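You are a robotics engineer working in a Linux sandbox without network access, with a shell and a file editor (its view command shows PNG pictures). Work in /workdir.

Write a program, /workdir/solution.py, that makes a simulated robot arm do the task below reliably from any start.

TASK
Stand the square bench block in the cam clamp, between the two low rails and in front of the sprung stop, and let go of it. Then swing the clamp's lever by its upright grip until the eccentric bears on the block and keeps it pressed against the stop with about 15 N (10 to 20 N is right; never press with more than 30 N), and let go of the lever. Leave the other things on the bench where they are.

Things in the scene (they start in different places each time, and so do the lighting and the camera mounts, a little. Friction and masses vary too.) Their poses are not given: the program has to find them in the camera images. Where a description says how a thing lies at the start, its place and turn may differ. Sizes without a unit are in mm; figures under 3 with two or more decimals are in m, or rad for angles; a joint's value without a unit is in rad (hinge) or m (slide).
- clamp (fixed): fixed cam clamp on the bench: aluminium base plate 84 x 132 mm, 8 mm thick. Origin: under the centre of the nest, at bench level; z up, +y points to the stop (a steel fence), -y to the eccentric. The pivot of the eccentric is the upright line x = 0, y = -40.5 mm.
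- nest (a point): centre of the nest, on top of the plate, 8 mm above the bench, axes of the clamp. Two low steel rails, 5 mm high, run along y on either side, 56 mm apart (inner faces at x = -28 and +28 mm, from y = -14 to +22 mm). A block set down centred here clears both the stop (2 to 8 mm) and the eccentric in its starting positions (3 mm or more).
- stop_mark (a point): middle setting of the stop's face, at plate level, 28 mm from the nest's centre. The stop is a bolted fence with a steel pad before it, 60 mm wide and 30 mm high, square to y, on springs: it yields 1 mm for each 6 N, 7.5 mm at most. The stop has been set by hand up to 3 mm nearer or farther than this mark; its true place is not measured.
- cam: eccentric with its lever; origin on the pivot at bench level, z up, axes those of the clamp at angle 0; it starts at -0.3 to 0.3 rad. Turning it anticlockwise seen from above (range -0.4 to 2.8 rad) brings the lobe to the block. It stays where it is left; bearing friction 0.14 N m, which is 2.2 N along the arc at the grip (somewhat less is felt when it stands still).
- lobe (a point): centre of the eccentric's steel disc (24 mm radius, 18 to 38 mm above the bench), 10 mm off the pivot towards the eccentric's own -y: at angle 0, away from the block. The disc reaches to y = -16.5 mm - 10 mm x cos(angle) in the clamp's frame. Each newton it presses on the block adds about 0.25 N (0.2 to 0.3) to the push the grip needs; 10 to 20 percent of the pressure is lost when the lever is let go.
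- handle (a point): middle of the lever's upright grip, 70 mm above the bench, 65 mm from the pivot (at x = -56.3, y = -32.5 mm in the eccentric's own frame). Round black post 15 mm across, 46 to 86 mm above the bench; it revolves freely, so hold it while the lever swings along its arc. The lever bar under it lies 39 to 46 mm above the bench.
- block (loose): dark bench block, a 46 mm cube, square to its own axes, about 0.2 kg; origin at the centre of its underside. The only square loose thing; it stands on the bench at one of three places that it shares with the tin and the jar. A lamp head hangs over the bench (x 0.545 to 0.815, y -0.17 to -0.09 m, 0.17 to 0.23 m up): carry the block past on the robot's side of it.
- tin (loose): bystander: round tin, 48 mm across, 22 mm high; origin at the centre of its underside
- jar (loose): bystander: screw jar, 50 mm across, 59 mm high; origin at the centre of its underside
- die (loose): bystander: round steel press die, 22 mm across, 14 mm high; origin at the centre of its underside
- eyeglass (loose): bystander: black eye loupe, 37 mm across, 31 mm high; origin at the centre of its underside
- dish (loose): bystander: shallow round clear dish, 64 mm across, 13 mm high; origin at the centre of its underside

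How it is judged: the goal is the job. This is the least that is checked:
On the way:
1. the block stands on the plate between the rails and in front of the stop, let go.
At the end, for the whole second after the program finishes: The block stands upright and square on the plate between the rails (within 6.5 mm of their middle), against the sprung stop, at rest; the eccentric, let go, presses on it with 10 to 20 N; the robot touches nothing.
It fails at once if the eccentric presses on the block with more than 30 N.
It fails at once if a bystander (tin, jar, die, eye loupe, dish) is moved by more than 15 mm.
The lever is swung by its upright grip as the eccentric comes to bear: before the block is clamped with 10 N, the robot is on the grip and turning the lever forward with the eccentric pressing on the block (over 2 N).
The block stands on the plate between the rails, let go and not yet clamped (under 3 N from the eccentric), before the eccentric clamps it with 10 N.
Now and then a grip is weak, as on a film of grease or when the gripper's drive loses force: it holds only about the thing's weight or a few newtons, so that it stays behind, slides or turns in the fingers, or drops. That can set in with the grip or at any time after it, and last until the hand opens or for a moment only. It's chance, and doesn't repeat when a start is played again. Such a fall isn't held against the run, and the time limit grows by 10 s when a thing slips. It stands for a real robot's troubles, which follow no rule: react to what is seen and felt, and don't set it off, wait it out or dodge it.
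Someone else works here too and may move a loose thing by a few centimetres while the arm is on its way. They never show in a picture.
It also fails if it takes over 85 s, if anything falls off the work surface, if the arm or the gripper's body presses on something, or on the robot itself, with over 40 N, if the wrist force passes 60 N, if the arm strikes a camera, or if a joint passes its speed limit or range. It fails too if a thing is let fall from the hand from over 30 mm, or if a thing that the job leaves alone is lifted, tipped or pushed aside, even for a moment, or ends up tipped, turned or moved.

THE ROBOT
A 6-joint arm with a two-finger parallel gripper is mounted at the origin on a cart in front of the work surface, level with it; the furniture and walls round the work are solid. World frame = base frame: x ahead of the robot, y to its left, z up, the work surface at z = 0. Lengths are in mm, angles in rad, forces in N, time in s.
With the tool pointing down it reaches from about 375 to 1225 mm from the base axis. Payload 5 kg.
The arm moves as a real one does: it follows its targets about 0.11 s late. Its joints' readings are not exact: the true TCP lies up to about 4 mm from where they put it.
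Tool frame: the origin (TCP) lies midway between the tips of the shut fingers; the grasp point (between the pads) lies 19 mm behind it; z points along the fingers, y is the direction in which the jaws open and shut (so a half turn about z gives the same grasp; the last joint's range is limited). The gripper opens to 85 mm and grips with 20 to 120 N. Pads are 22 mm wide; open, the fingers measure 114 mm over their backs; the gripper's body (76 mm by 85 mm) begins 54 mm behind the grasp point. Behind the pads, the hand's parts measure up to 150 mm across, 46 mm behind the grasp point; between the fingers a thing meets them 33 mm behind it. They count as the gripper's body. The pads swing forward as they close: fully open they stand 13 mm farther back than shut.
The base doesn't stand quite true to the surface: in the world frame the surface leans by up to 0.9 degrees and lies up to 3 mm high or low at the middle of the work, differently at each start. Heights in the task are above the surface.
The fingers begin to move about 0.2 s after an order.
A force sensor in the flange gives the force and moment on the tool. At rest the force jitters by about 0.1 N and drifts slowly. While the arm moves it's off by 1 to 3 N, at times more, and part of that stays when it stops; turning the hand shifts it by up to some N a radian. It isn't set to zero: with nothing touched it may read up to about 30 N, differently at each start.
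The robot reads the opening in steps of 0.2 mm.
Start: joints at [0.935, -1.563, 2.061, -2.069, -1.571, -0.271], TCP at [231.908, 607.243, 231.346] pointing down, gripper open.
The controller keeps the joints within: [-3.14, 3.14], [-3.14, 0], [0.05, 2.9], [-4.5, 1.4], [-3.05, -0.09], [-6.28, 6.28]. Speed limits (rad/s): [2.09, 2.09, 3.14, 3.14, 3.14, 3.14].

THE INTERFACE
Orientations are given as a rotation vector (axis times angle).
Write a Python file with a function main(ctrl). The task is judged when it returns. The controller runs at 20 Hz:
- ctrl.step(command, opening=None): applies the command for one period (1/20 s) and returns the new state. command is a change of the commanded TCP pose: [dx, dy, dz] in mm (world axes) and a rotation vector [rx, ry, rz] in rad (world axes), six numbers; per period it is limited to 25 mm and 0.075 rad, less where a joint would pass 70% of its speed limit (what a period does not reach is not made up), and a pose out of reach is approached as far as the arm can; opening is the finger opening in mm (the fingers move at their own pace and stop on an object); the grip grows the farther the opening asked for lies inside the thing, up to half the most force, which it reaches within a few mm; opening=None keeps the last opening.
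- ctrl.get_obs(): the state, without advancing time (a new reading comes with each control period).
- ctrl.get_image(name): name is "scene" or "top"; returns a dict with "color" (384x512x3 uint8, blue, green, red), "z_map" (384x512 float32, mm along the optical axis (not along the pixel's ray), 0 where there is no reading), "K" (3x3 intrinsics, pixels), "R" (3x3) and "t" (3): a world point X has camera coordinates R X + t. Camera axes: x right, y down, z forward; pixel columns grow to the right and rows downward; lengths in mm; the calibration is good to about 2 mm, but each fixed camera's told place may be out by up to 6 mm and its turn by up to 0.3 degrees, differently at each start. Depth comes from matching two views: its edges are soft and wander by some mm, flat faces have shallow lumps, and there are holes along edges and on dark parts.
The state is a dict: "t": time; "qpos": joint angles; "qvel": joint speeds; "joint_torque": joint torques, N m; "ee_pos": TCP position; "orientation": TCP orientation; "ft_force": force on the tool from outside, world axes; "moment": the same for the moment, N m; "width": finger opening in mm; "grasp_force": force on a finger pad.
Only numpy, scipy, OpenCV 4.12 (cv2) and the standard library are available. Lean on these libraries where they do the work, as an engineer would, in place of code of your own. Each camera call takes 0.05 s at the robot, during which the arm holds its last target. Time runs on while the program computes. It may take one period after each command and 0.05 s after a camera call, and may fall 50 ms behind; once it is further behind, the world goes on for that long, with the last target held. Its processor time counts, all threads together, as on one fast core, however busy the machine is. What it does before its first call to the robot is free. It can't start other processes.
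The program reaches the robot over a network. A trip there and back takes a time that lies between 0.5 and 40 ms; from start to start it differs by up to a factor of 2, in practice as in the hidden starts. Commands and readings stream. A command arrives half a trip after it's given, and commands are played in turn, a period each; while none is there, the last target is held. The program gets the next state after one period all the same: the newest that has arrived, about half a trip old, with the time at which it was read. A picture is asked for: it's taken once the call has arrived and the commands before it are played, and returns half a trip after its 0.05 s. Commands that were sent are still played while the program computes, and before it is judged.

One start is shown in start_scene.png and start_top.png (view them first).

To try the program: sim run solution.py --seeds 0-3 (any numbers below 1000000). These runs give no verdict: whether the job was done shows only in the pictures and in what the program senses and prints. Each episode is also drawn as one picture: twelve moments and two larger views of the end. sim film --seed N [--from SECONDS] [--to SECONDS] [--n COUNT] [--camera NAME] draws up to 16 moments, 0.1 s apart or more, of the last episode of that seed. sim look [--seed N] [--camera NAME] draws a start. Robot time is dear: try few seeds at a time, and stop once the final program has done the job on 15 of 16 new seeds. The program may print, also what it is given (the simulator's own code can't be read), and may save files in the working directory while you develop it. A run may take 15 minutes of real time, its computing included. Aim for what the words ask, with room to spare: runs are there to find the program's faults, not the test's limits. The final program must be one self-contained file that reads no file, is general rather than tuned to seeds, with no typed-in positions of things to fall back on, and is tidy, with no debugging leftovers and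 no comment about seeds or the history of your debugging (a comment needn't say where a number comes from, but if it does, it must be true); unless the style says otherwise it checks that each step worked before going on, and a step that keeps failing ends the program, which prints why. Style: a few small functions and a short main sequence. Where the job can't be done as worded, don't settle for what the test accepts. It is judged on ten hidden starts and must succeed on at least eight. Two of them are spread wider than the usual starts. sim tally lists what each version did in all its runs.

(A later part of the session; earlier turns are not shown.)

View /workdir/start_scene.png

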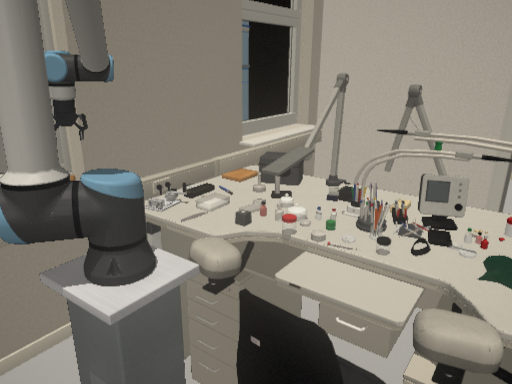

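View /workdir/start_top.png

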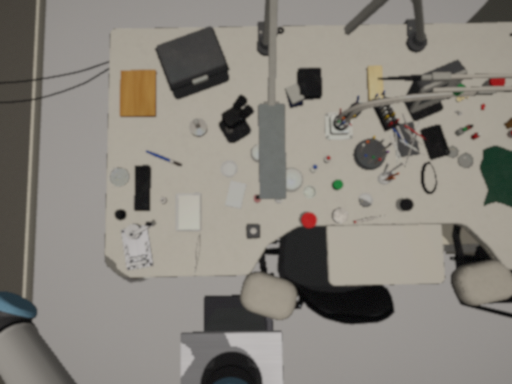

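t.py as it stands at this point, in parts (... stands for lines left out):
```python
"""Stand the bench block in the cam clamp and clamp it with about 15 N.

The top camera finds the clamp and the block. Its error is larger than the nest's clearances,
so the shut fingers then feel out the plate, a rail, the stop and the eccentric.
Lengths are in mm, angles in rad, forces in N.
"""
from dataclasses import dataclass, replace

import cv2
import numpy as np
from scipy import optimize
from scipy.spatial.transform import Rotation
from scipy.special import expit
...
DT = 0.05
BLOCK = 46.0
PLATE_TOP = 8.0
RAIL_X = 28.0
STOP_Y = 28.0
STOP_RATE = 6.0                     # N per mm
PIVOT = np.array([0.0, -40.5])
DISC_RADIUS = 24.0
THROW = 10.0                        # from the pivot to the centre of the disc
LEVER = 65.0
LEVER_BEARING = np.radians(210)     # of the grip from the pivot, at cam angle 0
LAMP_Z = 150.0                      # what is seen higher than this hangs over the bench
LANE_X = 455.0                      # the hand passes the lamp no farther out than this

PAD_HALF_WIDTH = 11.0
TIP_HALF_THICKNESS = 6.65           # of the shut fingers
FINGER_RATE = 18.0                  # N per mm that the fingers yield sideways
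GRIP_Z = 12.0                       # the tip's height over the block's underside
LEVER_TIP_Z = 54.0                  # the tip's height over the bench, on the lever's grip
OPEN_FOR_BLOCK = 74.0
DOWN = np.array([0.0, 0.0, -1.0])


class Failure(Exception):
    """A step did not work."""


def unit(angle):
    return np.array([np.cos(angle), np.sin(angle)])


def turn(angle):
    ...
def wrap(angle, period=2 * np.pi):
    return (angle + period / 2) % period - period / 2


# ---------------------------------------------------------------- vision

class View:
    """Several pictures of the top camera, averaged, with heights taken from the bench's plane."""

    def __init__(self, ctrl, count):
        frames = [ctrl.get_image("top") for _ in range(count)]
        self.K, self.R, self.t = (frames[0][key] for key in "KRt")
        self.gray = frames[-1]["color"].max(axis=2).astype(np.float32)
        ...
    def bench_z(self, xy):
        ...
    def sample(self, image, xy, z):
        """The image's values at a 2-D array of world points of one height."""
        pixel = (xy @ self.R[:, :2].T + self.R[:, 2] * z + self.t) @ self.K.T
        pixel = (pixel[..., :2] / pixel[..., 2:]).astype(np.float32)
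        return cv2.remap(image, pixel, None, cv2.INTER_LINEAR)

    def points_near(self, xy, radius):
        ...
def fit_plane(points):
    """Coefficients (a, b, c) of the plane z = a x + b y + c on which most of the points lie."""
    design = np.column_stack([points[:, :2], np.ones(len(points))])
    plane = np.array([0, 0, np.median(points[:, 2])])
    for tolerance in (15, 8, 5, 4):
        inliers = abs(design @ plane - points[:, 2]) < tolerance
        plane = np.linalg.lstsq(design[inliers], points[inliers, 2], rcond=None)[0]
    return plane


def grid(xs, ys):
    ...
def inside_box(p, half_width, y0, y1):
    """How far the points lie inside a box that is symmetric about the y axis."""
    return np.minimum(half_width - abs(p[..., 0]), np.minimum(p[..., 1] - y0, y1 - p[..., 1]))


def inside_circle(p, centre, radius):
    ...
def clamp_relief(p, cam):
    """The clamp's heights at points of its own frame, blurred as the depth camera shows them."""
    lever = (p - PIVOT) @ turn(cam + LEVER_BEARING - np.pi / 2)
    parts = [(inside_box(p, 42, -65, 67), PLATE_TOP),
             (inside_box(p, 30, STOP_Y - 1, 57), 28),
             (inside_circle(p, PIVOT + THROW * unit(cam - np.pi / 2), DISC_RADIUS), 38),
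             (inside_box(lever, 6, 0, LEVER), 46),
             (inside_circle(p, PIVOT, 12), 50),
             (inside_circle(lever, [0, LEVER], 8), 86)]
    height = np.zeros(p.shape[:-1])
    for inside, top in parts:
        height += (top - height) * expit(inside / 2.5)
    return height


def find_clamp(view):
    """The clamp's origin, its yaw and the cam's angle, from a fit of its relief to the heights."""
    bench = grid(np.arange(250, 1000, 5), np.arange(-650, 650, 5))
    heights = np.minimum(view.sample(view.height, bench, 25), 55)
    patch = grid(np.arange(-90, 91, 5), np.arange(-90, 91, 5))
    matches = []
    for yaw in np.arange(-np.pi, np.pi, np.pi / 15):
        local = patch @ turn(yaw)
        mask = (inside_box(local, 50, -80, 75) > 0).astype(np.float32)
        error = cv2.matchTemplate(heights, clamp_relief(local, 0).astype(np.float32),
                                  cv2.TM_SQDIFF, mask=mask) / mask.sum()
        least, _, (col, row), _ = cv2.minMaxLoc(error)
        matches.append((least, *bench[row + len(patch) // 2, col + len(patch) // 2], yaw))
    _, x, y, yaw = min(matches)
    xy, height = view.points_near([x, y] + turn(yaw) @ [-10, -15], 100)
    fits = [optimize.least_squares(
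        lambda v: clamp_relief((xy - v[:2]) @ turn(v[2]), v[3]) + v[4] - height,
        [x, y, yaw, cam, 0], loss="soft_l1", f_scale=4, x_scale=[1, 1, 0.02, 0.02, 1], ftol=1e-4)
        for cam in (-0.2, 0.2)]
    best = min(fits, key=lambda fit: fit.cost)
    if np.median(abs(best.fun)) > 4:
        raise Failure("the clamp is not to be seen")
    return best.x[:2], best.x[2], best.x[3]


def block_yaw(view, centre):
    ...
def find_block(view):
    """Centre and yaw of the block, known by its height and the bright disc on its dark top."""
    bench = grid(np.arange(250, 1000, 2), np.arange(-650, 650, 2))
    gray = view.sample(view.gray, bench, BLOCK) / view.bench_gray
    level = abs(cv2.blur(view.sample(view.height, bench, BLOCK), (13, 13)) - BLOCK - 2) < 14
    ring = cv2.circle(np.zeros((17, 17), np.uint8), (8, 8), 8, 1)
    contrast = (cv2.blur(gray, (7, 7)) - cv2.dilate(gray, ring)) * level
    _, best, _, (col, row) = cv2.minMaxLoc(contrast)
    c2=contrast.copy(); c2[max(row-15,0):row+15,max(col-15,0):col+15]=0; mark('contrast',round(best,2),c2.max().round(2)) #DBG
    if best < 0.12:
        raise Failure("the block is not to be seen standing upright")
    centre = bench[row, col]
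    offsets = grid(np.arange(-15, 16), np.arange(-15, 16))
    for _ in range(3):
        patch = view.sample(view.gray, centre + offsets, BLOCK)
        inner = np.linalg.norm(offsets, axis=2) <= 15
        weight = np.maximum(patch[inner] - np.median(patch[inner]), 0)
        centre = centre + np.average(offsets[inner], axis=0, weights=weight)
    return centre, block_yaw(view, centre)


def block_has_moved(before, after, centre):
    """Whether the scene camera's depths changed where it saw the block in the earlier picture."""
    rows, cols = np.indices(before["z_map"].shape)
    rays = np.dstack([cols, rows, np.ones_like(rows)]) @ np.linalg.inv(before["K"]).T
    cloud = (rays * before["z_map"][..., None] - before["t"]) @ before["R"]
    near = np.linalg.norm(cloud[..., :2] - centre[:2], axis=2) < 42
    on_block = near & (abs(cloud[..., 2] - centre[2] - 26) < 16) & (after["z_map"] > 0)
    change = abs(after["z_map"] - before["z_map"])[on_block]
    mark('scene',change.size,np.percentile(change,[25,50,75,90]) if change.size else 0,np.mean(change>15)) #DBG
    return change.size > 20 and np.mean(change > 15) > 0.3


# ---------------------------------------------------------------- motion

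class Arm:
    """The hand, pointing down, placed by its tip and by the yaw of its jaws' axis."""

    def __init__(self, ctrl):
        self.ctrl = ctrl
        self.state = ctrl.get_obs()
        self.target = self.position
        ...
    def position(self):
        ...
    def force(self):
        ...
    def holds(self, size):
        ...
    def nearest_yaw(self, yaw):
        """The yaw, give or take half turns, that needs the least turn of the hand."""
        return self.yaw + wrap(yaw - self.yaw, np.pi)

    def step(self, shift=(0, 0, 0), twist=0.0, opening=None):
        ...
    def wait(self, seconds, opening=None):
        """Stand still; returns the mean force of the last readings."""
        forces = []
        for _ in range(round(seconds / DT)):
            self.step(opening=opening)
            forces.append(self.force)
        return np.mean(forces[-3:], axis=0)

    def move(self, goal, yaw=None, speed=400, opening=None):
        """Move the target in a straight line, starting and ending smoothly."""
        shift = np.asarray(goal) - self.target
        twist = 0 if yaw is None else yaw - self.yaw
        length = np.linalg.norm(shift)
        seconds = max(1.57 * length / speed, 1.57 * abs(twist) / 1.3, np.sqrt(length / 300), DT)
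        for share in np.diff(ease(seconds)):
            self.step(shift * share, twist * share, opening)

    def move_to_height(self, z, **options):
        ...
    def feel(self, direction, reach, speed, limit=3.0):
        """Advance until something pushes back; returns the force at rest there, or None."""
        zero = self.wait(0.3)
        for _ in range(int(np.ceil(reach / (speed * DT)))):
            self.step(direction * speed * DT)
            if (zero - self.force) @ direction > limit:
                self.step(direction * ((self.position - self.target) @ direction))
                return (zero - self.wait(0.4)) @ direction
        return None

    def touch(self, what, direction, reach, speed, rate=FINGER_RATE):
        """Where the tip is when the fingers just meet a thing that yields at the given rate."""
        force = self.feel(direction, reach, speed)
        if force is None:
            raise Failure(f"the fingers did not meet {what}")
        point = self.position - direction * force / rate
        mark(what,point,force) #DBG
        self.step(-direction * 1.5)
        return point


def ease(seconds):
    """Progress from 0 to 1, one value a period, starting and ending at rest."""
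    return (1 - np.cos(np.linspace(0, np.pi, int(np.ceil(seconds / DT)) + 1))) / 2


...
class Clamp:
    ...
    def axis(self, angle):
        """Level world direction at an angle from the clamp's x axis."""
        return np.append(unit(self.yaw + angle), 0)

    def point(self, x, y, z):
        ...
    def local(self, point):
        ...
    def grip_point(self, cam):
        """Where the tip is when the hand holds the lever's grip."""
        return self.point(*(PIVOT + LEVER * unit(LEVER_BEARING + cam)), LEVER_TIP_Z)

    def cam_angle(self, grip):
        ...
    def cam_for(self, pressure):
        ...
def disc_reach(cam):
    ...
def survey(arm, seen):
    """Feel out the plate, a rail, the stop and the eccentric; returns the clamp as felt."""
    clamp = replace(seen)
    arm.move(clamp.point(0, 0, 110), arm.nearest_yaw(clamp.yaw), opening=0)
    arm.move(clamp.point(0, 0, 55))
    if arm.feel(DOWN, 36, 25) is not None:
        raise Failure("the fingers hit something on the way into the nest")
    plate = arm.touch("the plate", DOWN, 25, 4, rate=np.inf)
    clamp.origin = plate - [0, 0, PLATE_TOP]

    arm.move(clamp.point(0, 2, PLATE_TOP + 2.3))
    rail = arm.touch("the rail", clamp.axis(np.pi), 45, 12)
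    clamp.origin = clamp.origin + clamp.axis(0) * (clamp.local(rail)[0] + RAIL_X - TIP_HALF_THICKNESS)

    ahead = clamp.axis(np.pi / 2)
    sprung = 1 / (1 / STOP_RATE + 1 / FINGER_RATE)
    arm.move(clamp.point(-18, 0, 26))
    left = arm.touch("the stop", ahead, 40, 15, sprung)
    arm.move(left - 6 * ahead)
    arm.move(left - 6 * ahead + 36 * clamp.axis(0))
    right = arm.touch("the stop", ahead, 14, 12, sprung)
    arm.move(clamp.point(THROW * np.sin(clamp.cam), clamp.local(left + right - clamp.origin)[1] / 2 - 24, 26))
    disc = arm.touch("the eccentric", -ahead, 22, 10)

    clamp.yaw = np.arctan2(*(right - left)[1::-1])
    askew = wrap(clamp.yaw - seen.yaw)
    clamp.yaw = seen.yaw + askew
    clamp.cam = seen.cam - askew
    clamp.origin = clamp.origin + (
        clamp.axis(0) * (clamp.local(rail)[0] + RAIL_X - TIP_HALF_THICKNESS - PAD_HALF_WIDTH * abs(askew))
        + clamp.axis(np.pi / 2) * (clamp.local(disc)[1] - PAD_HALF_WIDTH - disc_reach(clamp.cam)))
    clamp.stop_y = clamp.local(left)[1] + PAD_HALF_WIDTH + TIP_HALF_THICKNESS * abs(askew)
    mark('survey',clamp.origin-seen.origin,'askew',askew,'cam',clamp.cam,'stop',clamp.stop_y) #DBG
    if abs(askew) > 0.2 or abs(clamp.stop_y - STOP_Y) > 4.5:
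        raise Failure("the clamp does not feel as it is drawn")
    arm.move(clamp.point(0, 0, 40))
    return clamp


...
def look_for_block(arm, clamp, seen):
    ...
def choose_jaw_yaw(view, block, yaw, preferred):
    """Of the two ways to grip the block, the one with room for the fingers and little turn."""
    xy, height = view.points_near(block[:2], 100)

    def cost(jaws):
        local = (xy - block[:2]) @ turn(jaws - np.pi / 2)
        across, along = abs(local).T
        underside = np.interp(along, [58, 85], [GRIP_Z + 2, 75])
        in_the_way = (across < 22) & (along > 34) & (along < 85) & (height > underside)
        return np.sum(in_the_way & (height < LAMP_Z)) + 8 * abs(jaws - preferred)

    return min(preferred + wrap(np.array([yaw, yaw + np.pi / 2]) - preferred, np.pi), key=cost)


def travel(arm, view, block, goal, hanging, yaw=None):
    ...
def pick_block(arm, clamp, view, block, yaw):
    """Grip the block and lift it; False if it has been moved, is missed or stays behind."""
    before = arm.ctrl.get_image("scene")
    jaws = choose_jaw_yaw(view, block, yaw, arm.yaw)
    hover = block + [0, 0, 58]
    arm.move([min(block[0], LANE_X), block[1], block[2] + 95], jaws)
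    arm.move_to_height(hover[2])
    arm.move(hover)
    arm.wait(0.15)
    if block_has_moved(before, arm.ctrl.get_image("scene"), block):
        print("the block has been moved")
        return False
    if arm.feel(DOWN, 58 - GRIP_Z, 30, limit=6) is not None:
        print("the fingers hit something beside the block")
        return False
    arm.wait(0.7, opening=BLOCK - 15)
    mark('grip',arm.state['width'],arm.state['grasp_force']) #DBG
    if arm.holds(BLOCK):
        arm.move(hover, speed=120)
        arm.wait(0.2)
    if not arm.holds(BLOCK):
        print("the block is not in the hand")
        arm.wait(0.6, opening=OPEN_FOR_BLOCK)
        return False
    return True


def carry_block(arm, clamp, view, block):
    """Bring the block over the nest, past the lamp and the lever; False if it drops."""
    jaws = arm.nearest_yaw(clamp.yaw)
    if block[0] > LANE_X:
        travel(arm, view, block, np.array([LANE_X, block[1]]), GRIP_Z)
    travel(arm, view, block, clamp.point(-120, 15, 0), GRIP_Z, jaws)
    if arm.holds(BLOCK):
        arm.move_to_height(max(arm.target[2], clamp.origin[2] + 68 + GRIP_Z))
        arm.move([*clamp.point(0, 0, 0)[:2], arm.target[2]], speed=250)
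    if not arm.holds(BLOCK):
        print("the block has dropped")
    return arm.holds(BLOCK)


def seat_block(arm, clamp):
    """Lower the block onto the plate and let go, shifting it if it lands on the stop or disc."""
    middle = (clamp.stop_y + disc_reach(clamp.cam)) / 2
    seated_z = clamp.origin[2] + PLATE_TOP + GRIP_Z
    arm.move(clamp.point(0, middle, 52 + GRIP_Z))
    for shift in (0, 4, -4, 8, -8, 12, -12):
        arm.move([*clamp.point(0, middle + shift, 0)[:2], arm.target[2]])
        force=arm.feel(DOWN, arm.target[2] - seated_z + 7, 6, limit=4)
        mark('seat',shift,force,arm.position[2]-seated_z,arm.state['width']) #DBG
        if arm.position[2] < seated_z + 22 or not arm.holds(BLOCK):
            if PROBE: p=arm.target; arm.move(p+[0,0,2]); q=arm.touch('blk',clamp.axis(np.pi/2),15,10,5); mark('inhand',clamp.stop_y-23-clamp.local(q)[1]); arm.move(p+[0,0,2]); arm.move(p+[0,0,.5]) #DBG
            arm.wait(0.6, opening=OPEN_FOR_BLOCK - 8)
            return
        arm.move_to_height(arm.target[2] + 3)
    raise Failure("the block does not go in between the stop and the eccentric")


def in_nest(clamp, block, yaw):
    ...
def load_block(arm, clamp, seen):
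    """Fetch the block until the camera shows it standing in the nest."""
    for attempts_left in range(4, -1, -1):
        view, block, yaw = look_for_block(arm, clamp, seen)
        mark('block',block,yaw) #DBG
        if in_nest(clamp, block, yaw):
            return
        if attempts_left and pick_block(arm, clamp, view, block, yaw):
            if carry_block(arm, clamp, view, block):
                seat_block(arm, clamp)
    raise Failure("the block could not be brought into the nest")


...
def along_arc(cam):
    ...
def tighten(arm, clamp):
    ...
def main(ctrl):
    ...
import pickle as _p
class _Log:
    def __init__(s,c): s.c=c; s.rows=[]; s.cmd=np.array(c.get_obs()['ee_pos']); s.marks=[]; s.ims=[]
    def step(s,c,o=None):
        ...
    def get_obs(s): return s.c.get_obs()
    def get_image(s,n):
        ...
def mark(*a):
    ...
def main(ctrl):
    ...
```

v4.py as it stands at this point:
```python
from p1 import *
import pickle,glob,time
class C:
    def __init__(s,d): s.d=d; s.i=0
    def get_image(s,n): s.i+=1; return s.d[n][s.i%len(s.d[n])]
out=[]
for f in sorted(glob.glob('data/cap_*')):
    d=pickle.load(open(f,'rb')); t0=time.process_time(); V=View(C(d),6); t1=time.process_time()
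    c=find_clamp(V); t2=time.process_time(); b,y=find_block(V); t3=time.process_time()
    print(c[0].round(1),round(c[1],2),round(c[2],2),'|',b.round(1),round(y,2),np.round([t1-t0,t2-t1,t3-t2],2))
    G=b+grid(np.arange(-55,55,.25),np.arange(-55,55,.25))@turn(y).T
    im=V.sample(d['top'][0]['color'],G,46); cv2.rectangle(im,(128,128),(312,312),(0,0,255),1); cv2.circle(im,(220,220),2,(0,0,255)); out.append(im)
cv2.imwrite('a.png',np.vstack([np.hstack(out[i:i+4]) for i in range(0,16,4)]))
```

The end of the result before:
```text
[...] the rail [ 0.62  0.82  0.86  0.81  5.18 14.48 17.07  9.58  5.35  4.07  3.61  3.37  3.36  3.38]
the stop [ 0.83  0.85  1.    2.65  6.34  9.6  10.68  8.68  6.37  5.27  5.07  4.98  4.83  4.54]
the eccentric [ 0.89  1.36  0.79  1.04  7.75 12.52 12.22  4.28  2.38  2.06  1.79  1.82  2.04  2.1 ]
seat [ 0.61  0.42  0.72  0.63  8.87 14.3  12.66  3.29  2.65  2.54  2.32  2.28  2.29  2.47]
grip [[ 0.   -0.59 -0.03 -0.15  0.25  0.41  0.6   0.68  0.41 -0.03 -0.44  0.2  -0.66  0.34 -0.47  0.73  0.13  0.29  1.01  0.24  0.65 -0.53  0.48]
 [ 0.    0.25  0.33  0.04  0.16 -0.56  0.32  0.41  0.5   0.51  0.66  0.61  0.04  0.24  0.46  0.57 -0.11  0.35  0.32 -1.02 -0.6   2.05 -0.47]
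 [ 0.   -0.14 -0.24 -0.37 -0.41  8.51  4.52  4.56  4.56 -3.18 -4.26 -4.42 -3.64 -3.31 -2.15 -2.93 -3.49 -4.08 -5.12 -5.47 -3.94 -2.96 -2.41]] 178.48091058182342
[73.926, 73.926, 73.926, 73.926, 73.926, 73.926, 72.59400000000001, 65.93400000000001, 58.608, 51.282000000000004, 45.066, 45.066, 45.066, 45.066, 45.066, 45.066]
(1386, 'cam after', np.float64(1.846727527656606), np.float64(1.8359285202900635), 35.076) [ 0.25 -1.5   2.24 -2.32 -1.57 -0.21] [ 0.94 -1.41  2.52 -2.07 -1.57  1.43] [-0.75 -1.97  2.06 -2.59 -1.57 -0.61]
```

```bash
cd /workdir; cat > src.py <<'E'
"""Stand the bench block in the cam clamp and clamp it with about 15 N.

The top camera finds the clamp and the block. Its error is larger than the nest's clearances,
so the shut fingers first feel out the plate, a rail, the stop and the eccentric. That gives the
nest, the lever's arc and the angle at which the eccentric should bear; the push felt at the
lever's grip then corrects that angle. Lengths are in mm, angles in rad, forces in N.
"""
from dataclasses import dataclass, replace

import cv2
import numpy as np
from scipy import optimize
from scipy.spatial.transform import Rotation
from scipy.special import expit

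cv2.setNumThreads(1)

# The things on the bench; the clamp's parts in its own frame.
BLOCK = 46.0
PLATE_TOP = 8.0
RAIL_X = 28.0
STOP_Y = 28.0
STOP_RATE = 6.0                     # N per mm
PIVOT = np.array([0.0, -40.5])
DISC_RADIUS = 24.0
THROW = 10.0                        # from the pivot to the centre of the disc
LEVER = 65.0
LEVER_BEARING = np.radians(210)     # of the grip from the pivot, at cam angle 0
PRESSURE = 17.5                     # with the lever held; 10 to 20 % is lost on letting go
LANE_X = 455.0                      # no farther out than this, the hand clears the lamp

# The hand.
DT = 0.05
DOWN = np.array([0.0, 0.0, -1.0])
PAD_HALF_WIDTH = 11.0
TIP_HALF_THICKNESS = 6.65           # of the shut fingers
FINGER_RATE = 18.0                  # N per mm that the fingers yield sideways
GRIP_Z = 12.0                       # the tip's height over the underside of the held block
LEVER_TIP_Z = 54.0                  # the tip's height over the bench, on the lever's grip
OPEN_FOR_BLOCK = 74.0
BLOCK_HELD = 45.0                   # openings read with a firm grip
LEVER_HELD = 13.4


class Failure(Exception):
    """A step did not work."""


def unit(angle):
    return np.array([np.cos(angle), np.sin(angle)])


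def turn(angle):
    return np.column_stack([unit(angle), unit(angle + np.pi / 2)])


def wrap(angle, period=2 * np.pi):
    return (angle + period / 2) % period - period / 2


def disc_reach(cam):
    """How far the eccentric reaches towards the stop, as y in the clamp's frame."""
    return PIVOT[1] + DISC_RADIUS - THROW * np.cos(cam)


@dataclass
class Clamp:
    origin: np.ndarray
    yaw: float
    cam: float                      # the eccentric's starting angle
    stop_y: float = STOP_Y

    def axis(self, angle):
        """Level world direction at an angle from the clamp's x axis."""
        return np.append(unit(self.yaw + angle), 0)

    def point(self, x, y, z):
        return self.origin + np.append(turn(self.yaw) @ [x, y], z)

    def local(self, point):
        return (point[:2] - self.origin[:2]) @ turn(self.yaw)

    def grip_point(self, cam):
        """Where the tip is when the hand holds the lever's grip."""
        return self.point(*(PIVOT + LEVER * unit(LEVER_BEARING + cam)), LEVER_TIP_Z)

    def cam_angle(self, grip):
        x, y = self.local(grip) - PIVOT
        return wrap(np.arctan2(y, x) - LEVER_BEARING)

    def pressure_at(self, cam):
        """The pressure on the block by the geometry alone; negative while there is a gap."""
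        return STOP_RATE * (disc_reach(cam) + BLOCK - self.stop_y)

    def cam_for(self, pressure):
        return optimize.brentq(lambda cam: self.pressure_at(cam) - pressure, 0, np.pi)


# ---------------------------------------------------------------- seeing

def pixel_rays(frame):
    """The camera's place and, for each pixel, the world vector that a depth of 1 stands for."""
    rows, cols = np.indices(frame["z_map"].shape)
    pixels = np.dstack([cols, rows, np.ones_like(rows)])
    return -frame["R"].T @ frame["t"], pixels @ (np.linalg.inv(frame["K"]).T @ frame["R"])


def fit_plane(points):
    """Coefficients (a, b, c) of the plane z = a x + b y + c on which most of the points lie."""
    design = np.column_stack([points[:, :2], np.ones(len(points))])
    plane = np.array([0, 0, np.median(points[:, 2])])
    for tolerance in (15, 8, 5, 4):
        inliers = abs(design @ plane - points[:, 2]) < tolerance
        plane = np.linalg.lstsq(design[inliers], points[inliers, 2], rcond=None)[0]
    return plane


class View:
    """Several pictures of the top camera, averaged, with heights taken from the bench's plane."""

    def __init__(self, ctrl, count):
        frames = [ctrl.get_image("top") for _ in range(count)]
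        self.K, self.R, self.t = (frames[0][key] for key in "KRt")
        self.gray = frames[-1]["color"].max(axis=2).astype(np.float32)
        depths = np.array([frame["z_map"] for frame in frames])
        readings = (depths > 0).sum(axis=0)
        eye, rays = pixel_rays(frames[0])
        cloud = eye + rays * (depths.sum(axis=0) / np.maximum(readings, 1))[..., None]
        self.plane = fit_plane(cloud[(abs(cloud[..., 2]) < 40) & (cloud[..., 0] > 300)][::7])
        height = cloud[..., 2] - cloud[..., :2] @ self.plane[:2] - self.plane[2]
        self.height = np.where(readings > 0, np.maximum(height, -3), 0).astype(np.float32)
        self.bench_gray = np.median(self.gray[abs(height) < 3])
        # The depth's bias is left out: each point is put on its ray at its height over the bench.
        self.xy = eye[:2] + rays[..., :2] * ((self.height - eye[2]) / rays[..., 2])[..., None]
        # The lamp and the arm, with their blurred edges, are not things standing on the bench.
        overhead = cv2.dilate((self.height > 120).astype(np.uint8), np.ones((9, 9))) > 0
        self.on_bench = (readings > 0) & ~overhead

    def bench_z(self, xy):
        return self.plane @ [*xy, 1]

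    def sample(self, image, xy, z):
        """The image's values at a 2-D array of world points of one height."""
        pixel = (xy @ self.R[:, :2].T + self.R[:, 2] * z + self.t) @ self.K.T
        pixel = (pixel[..., :2] / pixel[..., 2:]).astype(np.float32)
        return cv2.remap(image, pixel, None, cv2.INTER_LINEAR)

    def points_near(self, xy, radius):
        near = self.on_bench & (((self.xy - xy) ** 2).sum(axis=2) < radius ** 2)
        return self.xy[near], self.height[near]


def grid(xs, ys):
    return np.dstack(np.meshgrid(xs, ys, indexing="ij")).astype(float)


def square_grid(half, step):
    return grid(np.arange(-half, half + 1, step), np.arange(-half, half + 1, step))


def bench_grid(step):
    """All of the bench that the hand can reach."""
    return grid(np.arange(250, 1000, step), np.arange(-650, 650, step))


def inside_box(p, half_width, y0, y1):
    """How far the points lie inside a box that is symmetric about the y axis."""
    return np.minimum(half_width - abs(p[..., 0]), np.minimum(p[..., 1] - y0, y1 - p[..., 1]))


def inside_circle(p, centre, radius):
    return radius - np.linalg.norm(p - centre, axis=-1)


def clamp_relief(p, cam):
    """The clamp's heights at points of its own frame, blurred as the depth camera shows them."""
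    lever = (p - PIVOT) @ turn(cam + LEVER_BEARING - np.pi / 2)
    plate = inside_box(p, 42, -65, 67), PLATE_TOP
    stop = inside_box(p, 30, STOP_Y - 1, 57), 28
    disc = inside_circle(p, PIVOT + THROW * unit(cam - np.pi / 2), DISC_RADIUS), 38
    bar = inside_box(lever, 6, 0, LEVER), 46
    hub = inside_circle(p, PIVOT, 12), 50
    grip = inside_circle(lever, [0, LEVER], 8), 86
    height = np.zeros(p.shape[:-1])
    for inside, top in (plate, stop, disc, bar, hub, grip):
        height += (top - height) * expit(inside / 2.5)
    return height


def match_clamp(view):
    """Rough place and yaw of the clamp, from a search over the whole bench."""
    bench, patch = bench_grid(5), square_grid(90, 5)
    heights = np.minimum(view.sample(view.height, bench, 25), 55)
    matches = []
    for yaw in np.arange(-np.pi, np.pi, np.pi / 15):
        local = patch @ turn(yaw)
        mask = (inside_box(local, 50, -80, 75) > 0).astype(np.float32)
        error = cv2.matchTemplate(heights, clamp_relief(local, 0).astype(np.float32),
                                  cv2.TM_SQDIFF, mask=mask) / mask.sum()
        least, _, (col, row), _ = cv2.minMaxLoc(error)
        matches.append((least, *bench[row + len(patch) // 2, col + len(patch) // 2], yaw))
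    return min(matches)[1:]


def find_clamp(view):
    """The clamp as the camera has it, from a fit of its relief to the heights."""
    x, y, yaw = match_clamp(view)
    xy, height = view.points_near([x, y] + turn(yaw) @ [-10, -15], 100)

    def misfit(v):
        return clamp_relief((xy - v[:2]) @ turn(v[2]), v[3]) + v[4] - height

    fits = [optimize.least_squares(misfit, [x, y, yaw, cam, 0], x_scale=[1, 1, 0.02, 0.02, 1],
                                   loss="soft_l1", f_scale=4, ftol=1e-4) for cam in (-0.2, 0.2)]
    best = min(fits, key=lambda fit: fit.cost)
    if np.median(abs(best.fun)) > 4:
        raise Failure("the clamp is not to be seen")
    x, y, yaw, cam, _ = best.x
    return Clamp(np.array([x, y, view.bench_z([x, y])]), yaw, cam)


def block_yaw(view, centre):
    """The turn at which a square about the centre best matches the shades and the heights."""
    offsets = square_grid(36, 2)
    radius = np.linalg.norm(offsets, axis=2)
    gray = view.sample(view.gray, centre + offsets, BLOCK)
    shade = np.median(gray[(radius > 14) & (radius < 21)])
    alike = 1 - np.minimum(abs(gray - shade) / (0.3 * view.bench_gray), 1)
    raised = np.clip(view.sample(view.height, centre + offsets, BLOCK) / BLOCK, 0, 1)
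    corners = np.exp(4j * np.arctan2(offsets[..., 1], offsets[..., 0]) - ((radius - 26) / 5) ** 2)
    return np.angle(-np.sum((alike + raised) * corners)) / 4


def find_block(view):
    """Underside and yaw of the block, known by its height and the bright disc on its dark top."""
    bench = bench_grid(2)
    gray = view.sample(view.gray, bench, BLOCK) / view.bench_gray
    top = cv2.blur(view.sample(view.height, bench, BLOCK), (13, 13))
    disc = cv2.blur(gray, (7, 7))
    rim = cv2.dilate(gray, cv2.circle(np.zeros((17, 17), np.uint8), (8, 8), 8, 1))
    contrast = (disc - rim) / (disc + 0.2) * (abs(top - BLOCK - 4) < 16)
    _, best, _, (col, row) = cv2.minMaxLoc(contrast)
    c2=contrast.copy(); c2[max(row-15,0):row+15,max(col-15,0):col+15]=0; mark('contrast',best,float(c2.max()),float(top[row,col])) #DBG
    if best < 0.18:
        raise Failure("the block is not to be seen standing upright")
    centre, offsets = bench[row, col], square_grid(15, 1)
    inner = np.linalg.norm(offsets, axis=2) <= 15
    for _ in range(3):
        shades = view.sample(view.gray, centre + offsets, BLOCK)[inner]
        brightness = np.maximum(shades - np.median(shades), 0)
        centre = centre + np.average(offsets[inner], axis=0, weights=brightness)
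    lift = top[row, col] - BLOCK
    underside = view.bench_z(centre) + (lift if lift > 5 else 0)
    return np.append(centre, underside), block_yaw(view, centre)


def block_has_moved(before, after, block):
    """Whether the scene camera's depths have changed where its earlier picture shows the block."""
    eye, rays = pixel_rays(before)
    offset = eye + rays * before["z_map"][..., None] - block
    on_block = (np.linalg.norm(offset[..., :2], axis=2) < 42) & (abs(offset[..., 2] - 26) < 16)
    change = abs(after["z_map"] - before["z_map"])[on_block & (after["z_map"] > 0)]
    mark('scene',change.size,float(np.mean(change>15))) #DBG
    return change.size > 20 and np.mean(change > 15) > 0.22


# ---------------------------------------------------------------- moving and feeling

def ease(seconds):
    """Progress from 0 to 1, one value a period, starting and ending at rest."""
    return (1 - np.cos(np.linspace(0, np.pi, int(np.ceil(seconds / DT)) + 1))) / 2


class Arm:
    """The hand, pointing down, placed by its tip and by the yaw of its jaws' axis."""

    def __init__(self, ctrl):
        self.ctrl = ctrl
        self.state = ctrl.get_obs()
        self.target = self.position
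        jaws = Rotation.from_rotvec(self.state["orientation"]).as_matrix()[:, 1]
        self.yaw = np.arctan2(jaws[1], jaws[0])

    @property
    def position(self):
        return np.array(self.state["ee_pos"])

    @property
    def force(self):
        return np.array(self.state["ft_force"])

    def holds(self, width):
        return abs(self.state["width"] - width) < 2.5

    def nearest_yaw(self, yaw):
        """The yaw, give or take half turns, that needs the least turn of the hand."""
        return self.yaw + wrap(yaw - self.yaw, np.pi)

    def step(self, shift=(0, 0, 0), twist=0.0, opening=None):
        self.state = self.ctrl.step([*shift, 0, 0, twist], opening)
        self.target = self.target + shift
        self.yaw += twist

    def wait(self, seconds, opening=None):
        """Stand still; returns the mean force of the last readings."""
        forces = []
        for _ in range(round(seconds / DT)):
            self.step(opening=opening)
            forces.append(self.force)
        return np.mean(forces[-3:], axis=0)

    def move(self, goal, yaw=None, speed=450, opening=None):
        """Move the target in a straight line, starting and ending smoothly."""
        shift = np.asarray(goal) - self.target
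        twist = 0 if yaw is None else yaw - self.yaw
        length = np.linalg.norm(shift)
        seconds = max(1.57 * length / speed, 1.57 * abs(twist) / 1.3, np.sqrt(length / 300))
        for share in np.diff(ease(seconds)):
            self.step(shift * share, twist * share, opening)

    def move_to_height(self, z):
        self.move([*self.target[:2], z])

    def rise_to(self, z):
        self.move_to_height(max(z, self.target[2]))

    def grip(self, width):
        """Close on a thing; slowly at the end, since the pads swing forward and press it down."""
        self.wait(0.1 + max(self.state["width"] - width - 10, 0) / 140, opening=width + 9)
        for opening in np.arange(width + 9, width - 6, -1.3):
            self.step(opening=opening)
        self.wait(0.35, opening=max(width - 15, 0))
        return self.holds(width)

    def feel(self, direction, reach, speed, limit=3.0):
        """Advance until something pushes back; returns the force at rest there, or None."""
        zero = self.wait(0.3)
        for _ in range(int(np.ceil(reach / (speed * DT)))):
            self.step(direction * speed * DT)
            if (zero - self.force) @ direction > limit:
                self.step(direction * ((self.position - self.target) @ direction))
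                return (zero - self.wait(0.35)) @ direction
        return None

    def touch(self, what, direction, reach, speed, rate=np.inf):
        """Where the tip is when the fingers just meet a thing that yields at the given rate."""
        force = self.feel(direction, reach, speed)
        if force is None:
            raise Failure(f"the fingers did not meet {what}")
        point = self.position - direction * force * (1 / rate + 1 / FINGER_RATE)
        mark(what,point,force) #DBG
        self.step(-direction * 1.5)
        return point


# ---------------------------------------------------------------- feeling out the clamp

def feel_plate_and_rail(arm, clamp):
    """Put the shut fingers into the nest; corrects the clamp's height and its place along x."""
    # The bench lies between its nominal height, zero, and the one that the camera gives.
    clamp.origin = clamp.origin * [1, 1, 0.5]
    arm.move(clamp.point(0, 0, 105), arm.nearest_yaw(clamp.yaw), opening=0)
    arm.move(clamp.point(0, 0, 55))
    if arm.feel(DOWN, 36, 30, limit=6) is not None:
        raise Failure("the fingers hit something on the way into the nest")
    clamp.origin = arm.touch("the plate", DOWN, 25, 3) - [0, 0, PLATE_TOP]
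    arm.move(clamp.point(0, 2, PLATE_TOP + 2.3))
    rail = arm.touch("the rail", clamp.axis(np.pi), 45, 14)
    offset = clamp.local(rail)[0] - TIP_HALF_THICKNESS + RAIL_X
    clamp.origin = clamp.point(offset, 0, 0)


def feel_stop_and_eccentric(arm, clamp):
    """Corrects the clamp's yaw and its place along y, and measures the stop's setting."""
    ahead = clamp.axis(np.pi / 2)
    arm.move(clamp.point(-18, 0, 26))
    first = arm.touch("the stop", ahead, 40, 18, STOP_RATE)
    face = clamp.local(first)[1]
    arm.move(clamp.point(-18, face - 5, 26))
    arm.move(clamp.point(18, face - 5, 26))
    second = arm.touch("the stop", ahead, 14, 14, STOP_RATE)
    arm.move(clamp.point(THROW * np.sin(clamp.cam), face - 23, 26))
    disc = arm.touch("the eccentric", -ahead, 22, 12)

    askew = np.arctan2(clamp.local(second)[1] - face, 36)
    clamp.yaw += askew
    clamp.cam -= askew
    offset = clamp.local(disc)[1] - PAD_HALF_WIDTH - disc_reach(clamp.cam)
    clamp.origin = clamp.point(0, offset, 0)
    clamp.stop_y = clamp.local(first)[1] + PAD_HALF_WIDTH + TIP_HALF_THICKNESS * abs(askew)
    if abs(askew) > 0.2 or abs(clamp.stop_y - STOP_Y) > 4.5:
        raise Failure("the clamp's parts are not where its description has them")


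def survey(arm, seen):
    """The clamp as felt, that is in the frame of the arm's own readings."""
    clamp = replace(seen)
    feel_plate_and_rail(arm, clamp)
    feel_stop_and_eccentric(arm, clamp)
    mark('survey',clamp.origin-seen.origin,'askew',clamp.yaw-seen.yaw,'cam',clamp.cam,'stop',clamp.stop_y) #DBG
    arm.move(clamp.point(0, 0, 40))
    return clamp


# ---------------------------------------------------------------- the block

def look_for_block(arm, clamp, camera_error, aside):
    """Look, with the hand some way to the left of the nest: the view, the block and its yaw."""
    arm.rise_to(clamp.origin[2] + 70)
    if arm.target[0] > LANE_X and arm.target[1] < 0:
        arm.move([LANE_X, *arm.target[1:]])
    arm.rise_to(clamp.origin[2] + 105)
    arm.move(clamp.origin + [0, aside, 115], arm.nearest_yaw(clamp.yaw), opening=OPEN_FOR_BLOCK)
    arm.wait(0.15)
    view = View(arm.ctrl, 4)
    block, yaw = find_block(view)
    view.xy -= camera_error[:2]
    return view, block - camera_error, yaw


def choose_jaw_yaw(view, block, yaw, preferred):
    """Of the two ways to grip the block, the one with room for the fingers and little turn."""
    xy, height = view.points_near(block[:2], 100)

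    def cost(jaws):
        along, across = abs((xy - block[:2]) @ turn(jaws)).T
        underside = np.interp(along, [58, 85], [GRIP_Z + 2, 75])
        in_the_way = (across < 22) & (along > 34) & (along < 85) & (height > underside)
        return np.sum(in_the_way) + 8 * abs(jaws - preferred)

    mark('jaws',[cost(j) for j in preferred + wrap(np.array([yaw, yaw + np.pi / 2]) - preferred, np.pi)]) #DBG
    return min(preferred + wrap(np.array([yaw, yaw + np.pi / 2]) - preferred, np.pi), key=cost)


def pick_block(arm, view, block, yaw):
    """Grip the block and lift it; False if it has been moved, is missed or stays behind."""
    before = arm.ctrl.get_image("scene")
    hover = block + [0, 0, 58]
    arm.move([min(block[0], LANE_X), block[1], block[2] + 100],
             choose_jaw_yaw(view, block, yaw, arm.yaw))
    arm.move_to_height(hover[2])
    arm.move(hover)
    arm.wait(0.1)
    if block_has_moved(before, arm.ctrl.get_image("scene"), block):
        print("the block has been moved")
        return False
    if arm.feel(DOWN, 58 - GRIP_Z, 30, limit=6) is not None:
        print("the fingers hit something on the way down to the block")
        return False
    if arm.grip(BLOCK_HELD):
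        mark('grip',arm.state['width'],arm.state['grasp_force']) #DBG
        arm.move(hover, speed=120)
        arm.wait(0.2)
    if not arm.holds(BLOCK_HELD):
        print("the block is not in the hand")
        arm.wait(0.6, opening=OPEN_FOR_BLOCK)
        return False
    return True


def carry_level(arm, view, block, goal, yaw=None):
    """Carry the block to a place as low as the things on the way allow, in case it drops."""
    start = arm.target[:2]
    way = goal[:2] - start
    xy, height = view.points_near(start + way / 2, np.linalg.norm(way) / 2 + 55)
    along = np.clip((xy - start) @ way / max(way @ way, 1), 0, 1)
    below = np.linalg.norm(xy - start - along[:, None] * way, axis=1) < 55
    below &= np.linalg.norm(xy - block[:2], axis=1) > 42
    arm.rise_to(block[2] + height[below].max(initial=0) + 18 + GRIP_Z)
    mark('carry',arm.target[2]-block[2]-GRIP_Z) #DBG
    arm.move([*goal[:2], arm.target[2]], yaw, speed=320)


def carry_block(arm, clamp, view, block):
    """Bring the block over the nest, past the lamp and the lever; False if it drops."""
    if block[0] > LANE_X:
        carry_level(arm, view, block, np.array([LANE_X, block[1]]))
    carry_level(arm, view, block, clamp.point(-125, 15, 0), arm.nearest_yaw(clamp.yaw))
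    if arm.holds(BLOCK_HELD):
        arm.rise_to(clamp.origin[2] + 68 + GRIP_Z)
        arm.move([*clamp.origin[:2], arm.target[2]], speed=250)
    if not arm.holds(BLOCK_HELD):
        print("the block has dropped")
        return False
    return True


def seat_block(arm, clamp):
    """Lower the block onto the plate and let go, shifting it if it lands on the stop or disc."""
    middle = (clamp.stop_y + disc_reach(clamp.cam)) / 2
    seated_z = clamp.origin[2] + PLATE_TOP + GRIP_Z
    arm.move(clamp.point(0, middle, 52 + GRIP_Z))
    for shift in (0, 4, -4, 8, -8, 12, -12):
        arm.move(clamp.point(0, middle + shift, arm.target[2] - clamp.origin[2]))
        arm.feel(DOWN, arm.target[2] - seated_z + 7, 9, limit=4)
        mark('seat',shift,arm.position[2]-seated_z,arm.state['width']) #DBG
        if arm.position[2] < seated_z + 22 or not arm.holds(BLOCK_HELD):
            arm.wait(0.5, opening=66)
            return
        arm.move_to_height(arm.target[2] + 3)
    raise Failure("the block does not go in between the stop and the eccentric")


def in_nest(clamp, block, yaw):
    x, y = clamp.local(block)
    mark('block',block,'local',x,y,wrap(yaw - clamp.yaw, np.pi / 2)) #DBG
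    return abs(x) < 9 and abs(y) < 11 and abs(wrap(yaw - clamp.yaw, np.pi / 2)) < 0.4


def load_block(arm, clamp, camera_error):
    """Fetch the block until the camera shows it standing in the nest."""
    view, block, yaw = look_for_block(arm, clamp, camera_error, aside=0)
    for _ in range(4):
        picked = pick_block(arm, view, block, yaw)
        if picked and carry_block(arm, clamp, view, block):
            seat_block(arm, clamp)
        near_clamp = np.linalg.norm(clamp.local(arm.target)) < 170
        view, block, yaw = look_for_block(arm, clamp, camera_error, aside=210 if near_clamp else 0)
        if in_nest(clamp, block, yaw):
            return
    raise Failure("the block could not be brought into the nest")


# ---------------------------------------------------------------- the lever

def along_arc(cam):
    """Direction in which the lever's grip moves, as an angle in the clamp's frame."""
    return LEVER_BEARING + cam + np.pi / 2


def take_lever(arm, opening):
    """Open round the lever's grip and close on it; returns the force read while it was free."""
    for _ in range(3):
        zero = arm.wait(0.55, opening=opening)
        if arm.grip(LEVER_HELD):
            return zero
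    raise Failure("the fingers do not hold the lever's grip")


def swing_lever(arm, clamp):
    """Swing the lever until the block is nearly at the stop, turning the jaws along the arc."""
    grip = clamp.grip_point(clamp.cam)
    jaws = arm.nearest_yaw(clamp.yaw + along_arc(clamp.cam))
    arm.move(grip + [0, 0, 55], jaws, opening=56)
    arm.move(grip, speed=110)
    if not arm.grip(LEVER_HELD):
        take_lever(arm, 70)
    mark('lever',arm.state['width']) #DBG
    swing = clamp.cam_for(0) - 0.3 - clamp.cam
    twist = clamp.cam_for(PRESSURE / 2) - clamp.cam
    progress = ease(1.57 * twist / 1.1)
    for done, share in zip(progress[1:], np.diff(progress)):
        arm.step(clamp.grip_point(clamp.cam + swing * done) - arm.target, twist * share)


def fit_push(clamp, samples):
    """The free lever's push, and by how much the geometry overstates the pressure.

    The push is level until the block meets the stop and then grows with the pressure.
    """
    cams, pushes = np.reshape(samples, (-1, 2)).T
    usual, spread = np.array([2.5, 0.25, 2.5]), np.array([1.0, 0.03, 1.5])

    def misfit(v):
        free, gain, excess = v
        model = free + gain * np.maximum(clamp.pressure_at(cams) - excess, 0)
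        return np.append((model - pushes) / 0.7, (v - usual) / spread)

    free, gain, excess = optimize.least_squares(misfit, usual, x_scale=spread, max_nfev=8).x
    global FIT; FIT=[free,gain,excess] #DBG
    return free, np.clip(excess, -5, 8)


def press_block(arm, clamp):
    """Turn the lever on slowly, without turning the hand, until the pressure is right."""
    zero = take_lever(arm, 22)
    mark('press',clamp,zero) #DBG
    cam = start = clamp.cam_angle(arm.target)
    samples, slips = [], 0
    free, excess = fit_push(clamp, samples)
    while clamp.pressure_at(cam) - excess < PRESSURE:
        cam += 0.16 * DT
        arm.step(clamp.grip_point(cam) - arm.target)
        if not arm.holds(LEVER_HELD):
            slips += 1
            if slips > 3:
                raise Failure("the lever's grip keeps slipping")
            print("the lever's grip has slipped")
            zero = take_lever(arm, 40)
            start = cam
        reached = clamp.cam_angle(arm.position)
        if reached > start + 0.02:
            samples.append((reached, (zero - arm.force) @ clamp.axis(along_arc(reached))))
            free, excess = fit_push(clamp, samples)
            if len(samples) > 10 and np.mean(samples[-3:], axis=0)[1] - free > 5.5:
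                break
    push = (zero - arm.wait(0.4)) @ clamp.axis(along_arc(cam))
    if not arm.holds(LEVER_HELD):
        take_lever(arm, 40)
    pressure = clamp.pressure_at(cam) - excess
    mark('end',FIT,'push',push,'by push',(push-free)/.25,'pressure',pressure) #DBG
    if push - free < 1.5 or pressure < 0.7 * PRESSURE:
        raise Failure(f"the lever's push ({push:.1f} N) does not agree with its angle")
    return pressure


def let_go_of_lever(arm):
    arm.wait(0.6, opening=40)
    if arm.holds(LEVER_HELD):
        raise Failure("the fingers do not open")
    arm.move_to_height(arm.target[2] + 65)
    arm.wait(0.2)


def main(ctrl):
    arm = Arm(ctrl)
    try:
        seen = find_clamp(View(ctrl, 6))
        clamp = survey(arm, seen)
        load_block(arm, clamp, camera_error=seen.origin - clamp.origin)
        swing_lever(arm, clamp)
        pressure = press_block(arm, clamp)
        let_go_of_lever(arm)
        print(f"clamped, with about {pressure:.1f} N before the lever was let go")
    except Failure as failure:
        print("stopped:", failure)
E
cat > mk.sh <<'E'
cat src.py dev.py > t.py; grep -v '#DBG' src.py > solution.py
E
sh mk.sh
cat > v4.py <<'E'
import pickle,glob,time
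exec(open('src.py').read())
def mark(*a): print(np.round(a[1:],2),end=' ')
class C:
    def __init__(s,d): s.d=d; s.i=0
    def get_image(s,n): s.i+=1; return s.d[s.i%len(s.d)]
class U(pickle.Unpickler):
    def find_class(s,m,n): return Clamp if n=='Clamp' else super().find_class(m,n)
for f in sorted(glob.glob('data/cap_*')):
    V=View(C(pickle.load(open(f,'rb'))['top']),4); print(find_block(V),find_clamp(V).origin.round())
for f in glob.glob('data/log_*'):
    ims=[x[2] for x in U(open(f,'rb')).load()[2] if x[0]=='top']
    print(find_block(View(C(ims[-4:]),4)))
E
python3 v4.py
```

```bash
cd /workdir; sim run t.py --seeds 3-6 | grep -v -e 'the plate' -e 'the rail' -e 'the stop' -e 'the ecc' -e ' press '
```

```text
[ 0.33  0.14 46.16] (array([ 454.70579485, -328.48489863,   -4.14190219]), np.float64(-0.18946835287882946)) [422. 305.  -4.]
[ 0.31  0.13 41.5 ] (array([ 489.18214623, -258.37044416,    5.5503256 ]), np.float64(0.46901160081559873)) [420. 323.  11.]
[ 0.29  0.08 42.95] (array([ 490.89988205, -174.48461788,    6.42323257]), np.float64(-0.20763253915874105)) [435. 288.  12.]
[ 0.35  0.14 40.12] (array([422.17498997, -21.49485446,   0.87906129]), np.float64(-0.19184426020668005)) [412. 257.   2.]
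[ 0.33  0.19 40.64] (array([ 470.3007601 , -263.59753284,    4.10879885]), np.float64(0.07337631457628511)) [420. 285.   0.]
[ 0.35  0.12 40.44] (array([ 466.32185448, -267.66705134,   -5.3429225 ]), np.float64(-0.28793025318999094)) [424. 323.  -9.]
[ 0.31  0.08 42.81] (array([ 469.87786152, -141.96779996,   -2.92917411]), np.float64(0.5530769916830136)) [415. 273.  -6.]
[ 0.27  0.07 41.33] (array([476.00352055, -67.34212755,  -1.33118167]), np.float64(0.018768650793257978)) [416. 278.   3.]
[ 0.29  0.14 41.65] (array([ 504.19226999, -336.89169926,   -3.97572257]), np.float64(-0.207718142820317)) [432. 305.   4.]
[ 0.31  0.11 42.61] (array([ 476.70550827, -213.24661721,    5.85352819]), np.float64(-0.1714982854073636)) [412. 257.   6.]
[ 0.3   0.12 45.83] (array([474.34538835,  12.06868199,  -5.74027726]), np.float64(0.7240752425839594)) [444. 252.  -7.]
[ 0.36  0.1  43.36] (array([476.48683889, -18.59824963,   2.35708449]), np.float64(-0.33245497261701157)) [414. 263.   5.]
[ 0.3   0.08 42.26] (array([423.18673396, -54.56892584,   5.4023192 ]), np.float64(-0.7078448894875876)) [435. 261.   5.]
[ 0.27  0.12 43.3 ] (array([ 493.25517193, -274.41319754,   -2.95232374]), np.float64(0.2861805877531377)) [434. 297.   3.]
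[ 0.29  0.11 45.57] (array([476.07861693,  32.98344419,   4.78493208]), np.float64(-0.4718267620758771)) [430. 251.   6.]
[ 0.34  0.12 41.9 ] (array([ 472.39689909, -236.3223789 ,   -4.88760664]), np.float64(-0.4707096892902424)) [407. 269.  -5.]
[ 0.28  0.09 54.94] (array([431.97922495, 288.94311339,  20.71576183]), np.float64(-0.20050506370461285))
[ 0.35  0.13 53.73] (array([421.18551954, 319.86649155,  18.39789134]), np.float64(-0.1943871695458465))
[ 0.33  0.14 51.86] (array([409.49605034, 255.86585997,   7.6679638 ]), np.float64(-0.0069835738464119265))
```

```text
seed 3: ran (68.73 s, 0.05 s of it while the program computed)
  peaks (forces smoothed over 0.04 s; joint_speed as a share of its limit): {'wrist_N': 24.79, 'joint_speed': 0.5}; upsets: ['block was moved 25 mm at 19.5 s']
  printed:
    16.3 survey [-1.79  5.37  2.91] askew -0.07 cam 0.18 stop 27.5
    18.0 contrast 0.32 0.14 43.95
    18.1 jaws [10.65  1.92]
    21.0 scene 157 0.72
    the block has been moved
    24.3 contrast 0.32 0.14 43.43
    24.3 block [ 440.27 -301.83   -1.24] local -611.19 22.2 -0.47
    24.4 jaws [8.83 3.74]
    27.1 scene 159 0.0
    30.2 grip 45.73 7.52
    the block is not in the hand
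    34.8 contrast 0.32 0.14 44.24
    34.8 block [ 442.56 -299.36   -1.18] local -608.89 19.75 -0.59
    34.9 jaws [7.82 4.75]
    37.7 scene 177 0.02
    40.7 grip 45.51 58.32
    41.9 carry 77.55
    47.6 seat 0 32.4 45.51
    52.4 seat 4 2.45 45.51
    55.0 contrast 0.24 0.14 52.5
    55.0 block [415.54 312.13   4.8 ] local 3.03 4.99 0.11
    58.1 lever 13.32
    66.0 end [2.31 0.23 1.95] push 6.51 by push 16.81 pressure 17.87
    clamped, with about 17.9 N before the lever was let go
    data/log_3864_13863.pkl
seed 4: ran (36.55 s, 0.19 s of it while the program computed)
  peaks (forces smoothed over 0.04 s; joint_speed as a share of its limit): {'wrist_N': 24.62, 'joint_speed': 0.48}
  printed:
    14.7 survey [ 5.57 -3.59 10.7 ] askew 0.02 cam 0.26 stop 27.25
    16.3 contrast 0.33 0.12 41.25
    16.4 jaws [10.48  2.08]
    19.1 scene 151 0.05
    22.1 grip 45.07 60.76
    23.0 carry 46.0
    23.6 carry 78.72
    32.5 seat 0 -0.32 45.07
    35.1 contrast 0.12 0.12 48.84
    stopped: the block is not to be seen standing upright
    data/log_4198_13688.pkl
seed 5: ran (52.81 s, 0.14 s of it while the program computed)
  peaks (forces smoothed over 0.04 s; joint_speed as a share of its limit): {'wrist_N': 28.41, 'joint_speed': 0.48}
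  printed:
    16.1 survey [ 0.7  -1.9   1.32] askew -0.02 cam -0.25 stop 27.08
    17.8 contrast 0.29 0.13 42.51
    17.9 jaws [11.6   0.97]
    21.1 scene 181 0.01
    24.2 grip 45.73 58.23
    25.0 carry 46.0
    25.8 carry 78.35
    35.3 seat 0 -0.32 45.73
    37.9 contrast 0.32 0.13 52.35
    37.9 block [433.27 303.94  12.16] local 0.83 -0.24 -0.02
    41.6 lever 13.32
    50.1 end [2.1  0.22 2.52] push 5.8 by push 14.8 pressure 17.73
    clamped, with about 17.7 N before the lever was let go
    data/log_3825_13935.pkl
seed 6: ran (48.68 s, 0.11 s of it while the program computed)
  peaks (forces smoothed over 0.04 s; joint_speed as a share of its limit): {'wrist_N': 21.65, 'joint_speed': 0.5}
  printed:
    16.4 survey [-0.55 -3.51  1.23] askew 0.02 cam 0.14 stop 28.76
    18.1 contrast 0.3 0.07 40.03
    18.2 jaws [7.19 5.37]
    20.0 scene 133 0.08
    23.1 grip 45.07 60.1
    24.0 carry 48.69
    32.0 seat 0 0.89 44.84
    34.7 contrast 0.3 0.07 51.63
    34.7 block [429.16 256.96  12.19] local -1.31 5.35 0.02
    37.9 lever 13.32
    46.0 end [2.82 0.25 1.81] push 6.85 by push 16.12 pressure 17.93
    clamped, with about 17.9 N before the lever was let go
    data/log_4049_13996.pkl
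seed 3 drawn, picture: /workdir/pics/film_27_3.png
seed 4 drawn, picture: /workdir/pics/film_27_4.png
seed 5 drawn, picture: /workdir/pics/film_27_5.png
seed 6 drawn, picture: /workdir/pics/film_27_6.png
4 run
```

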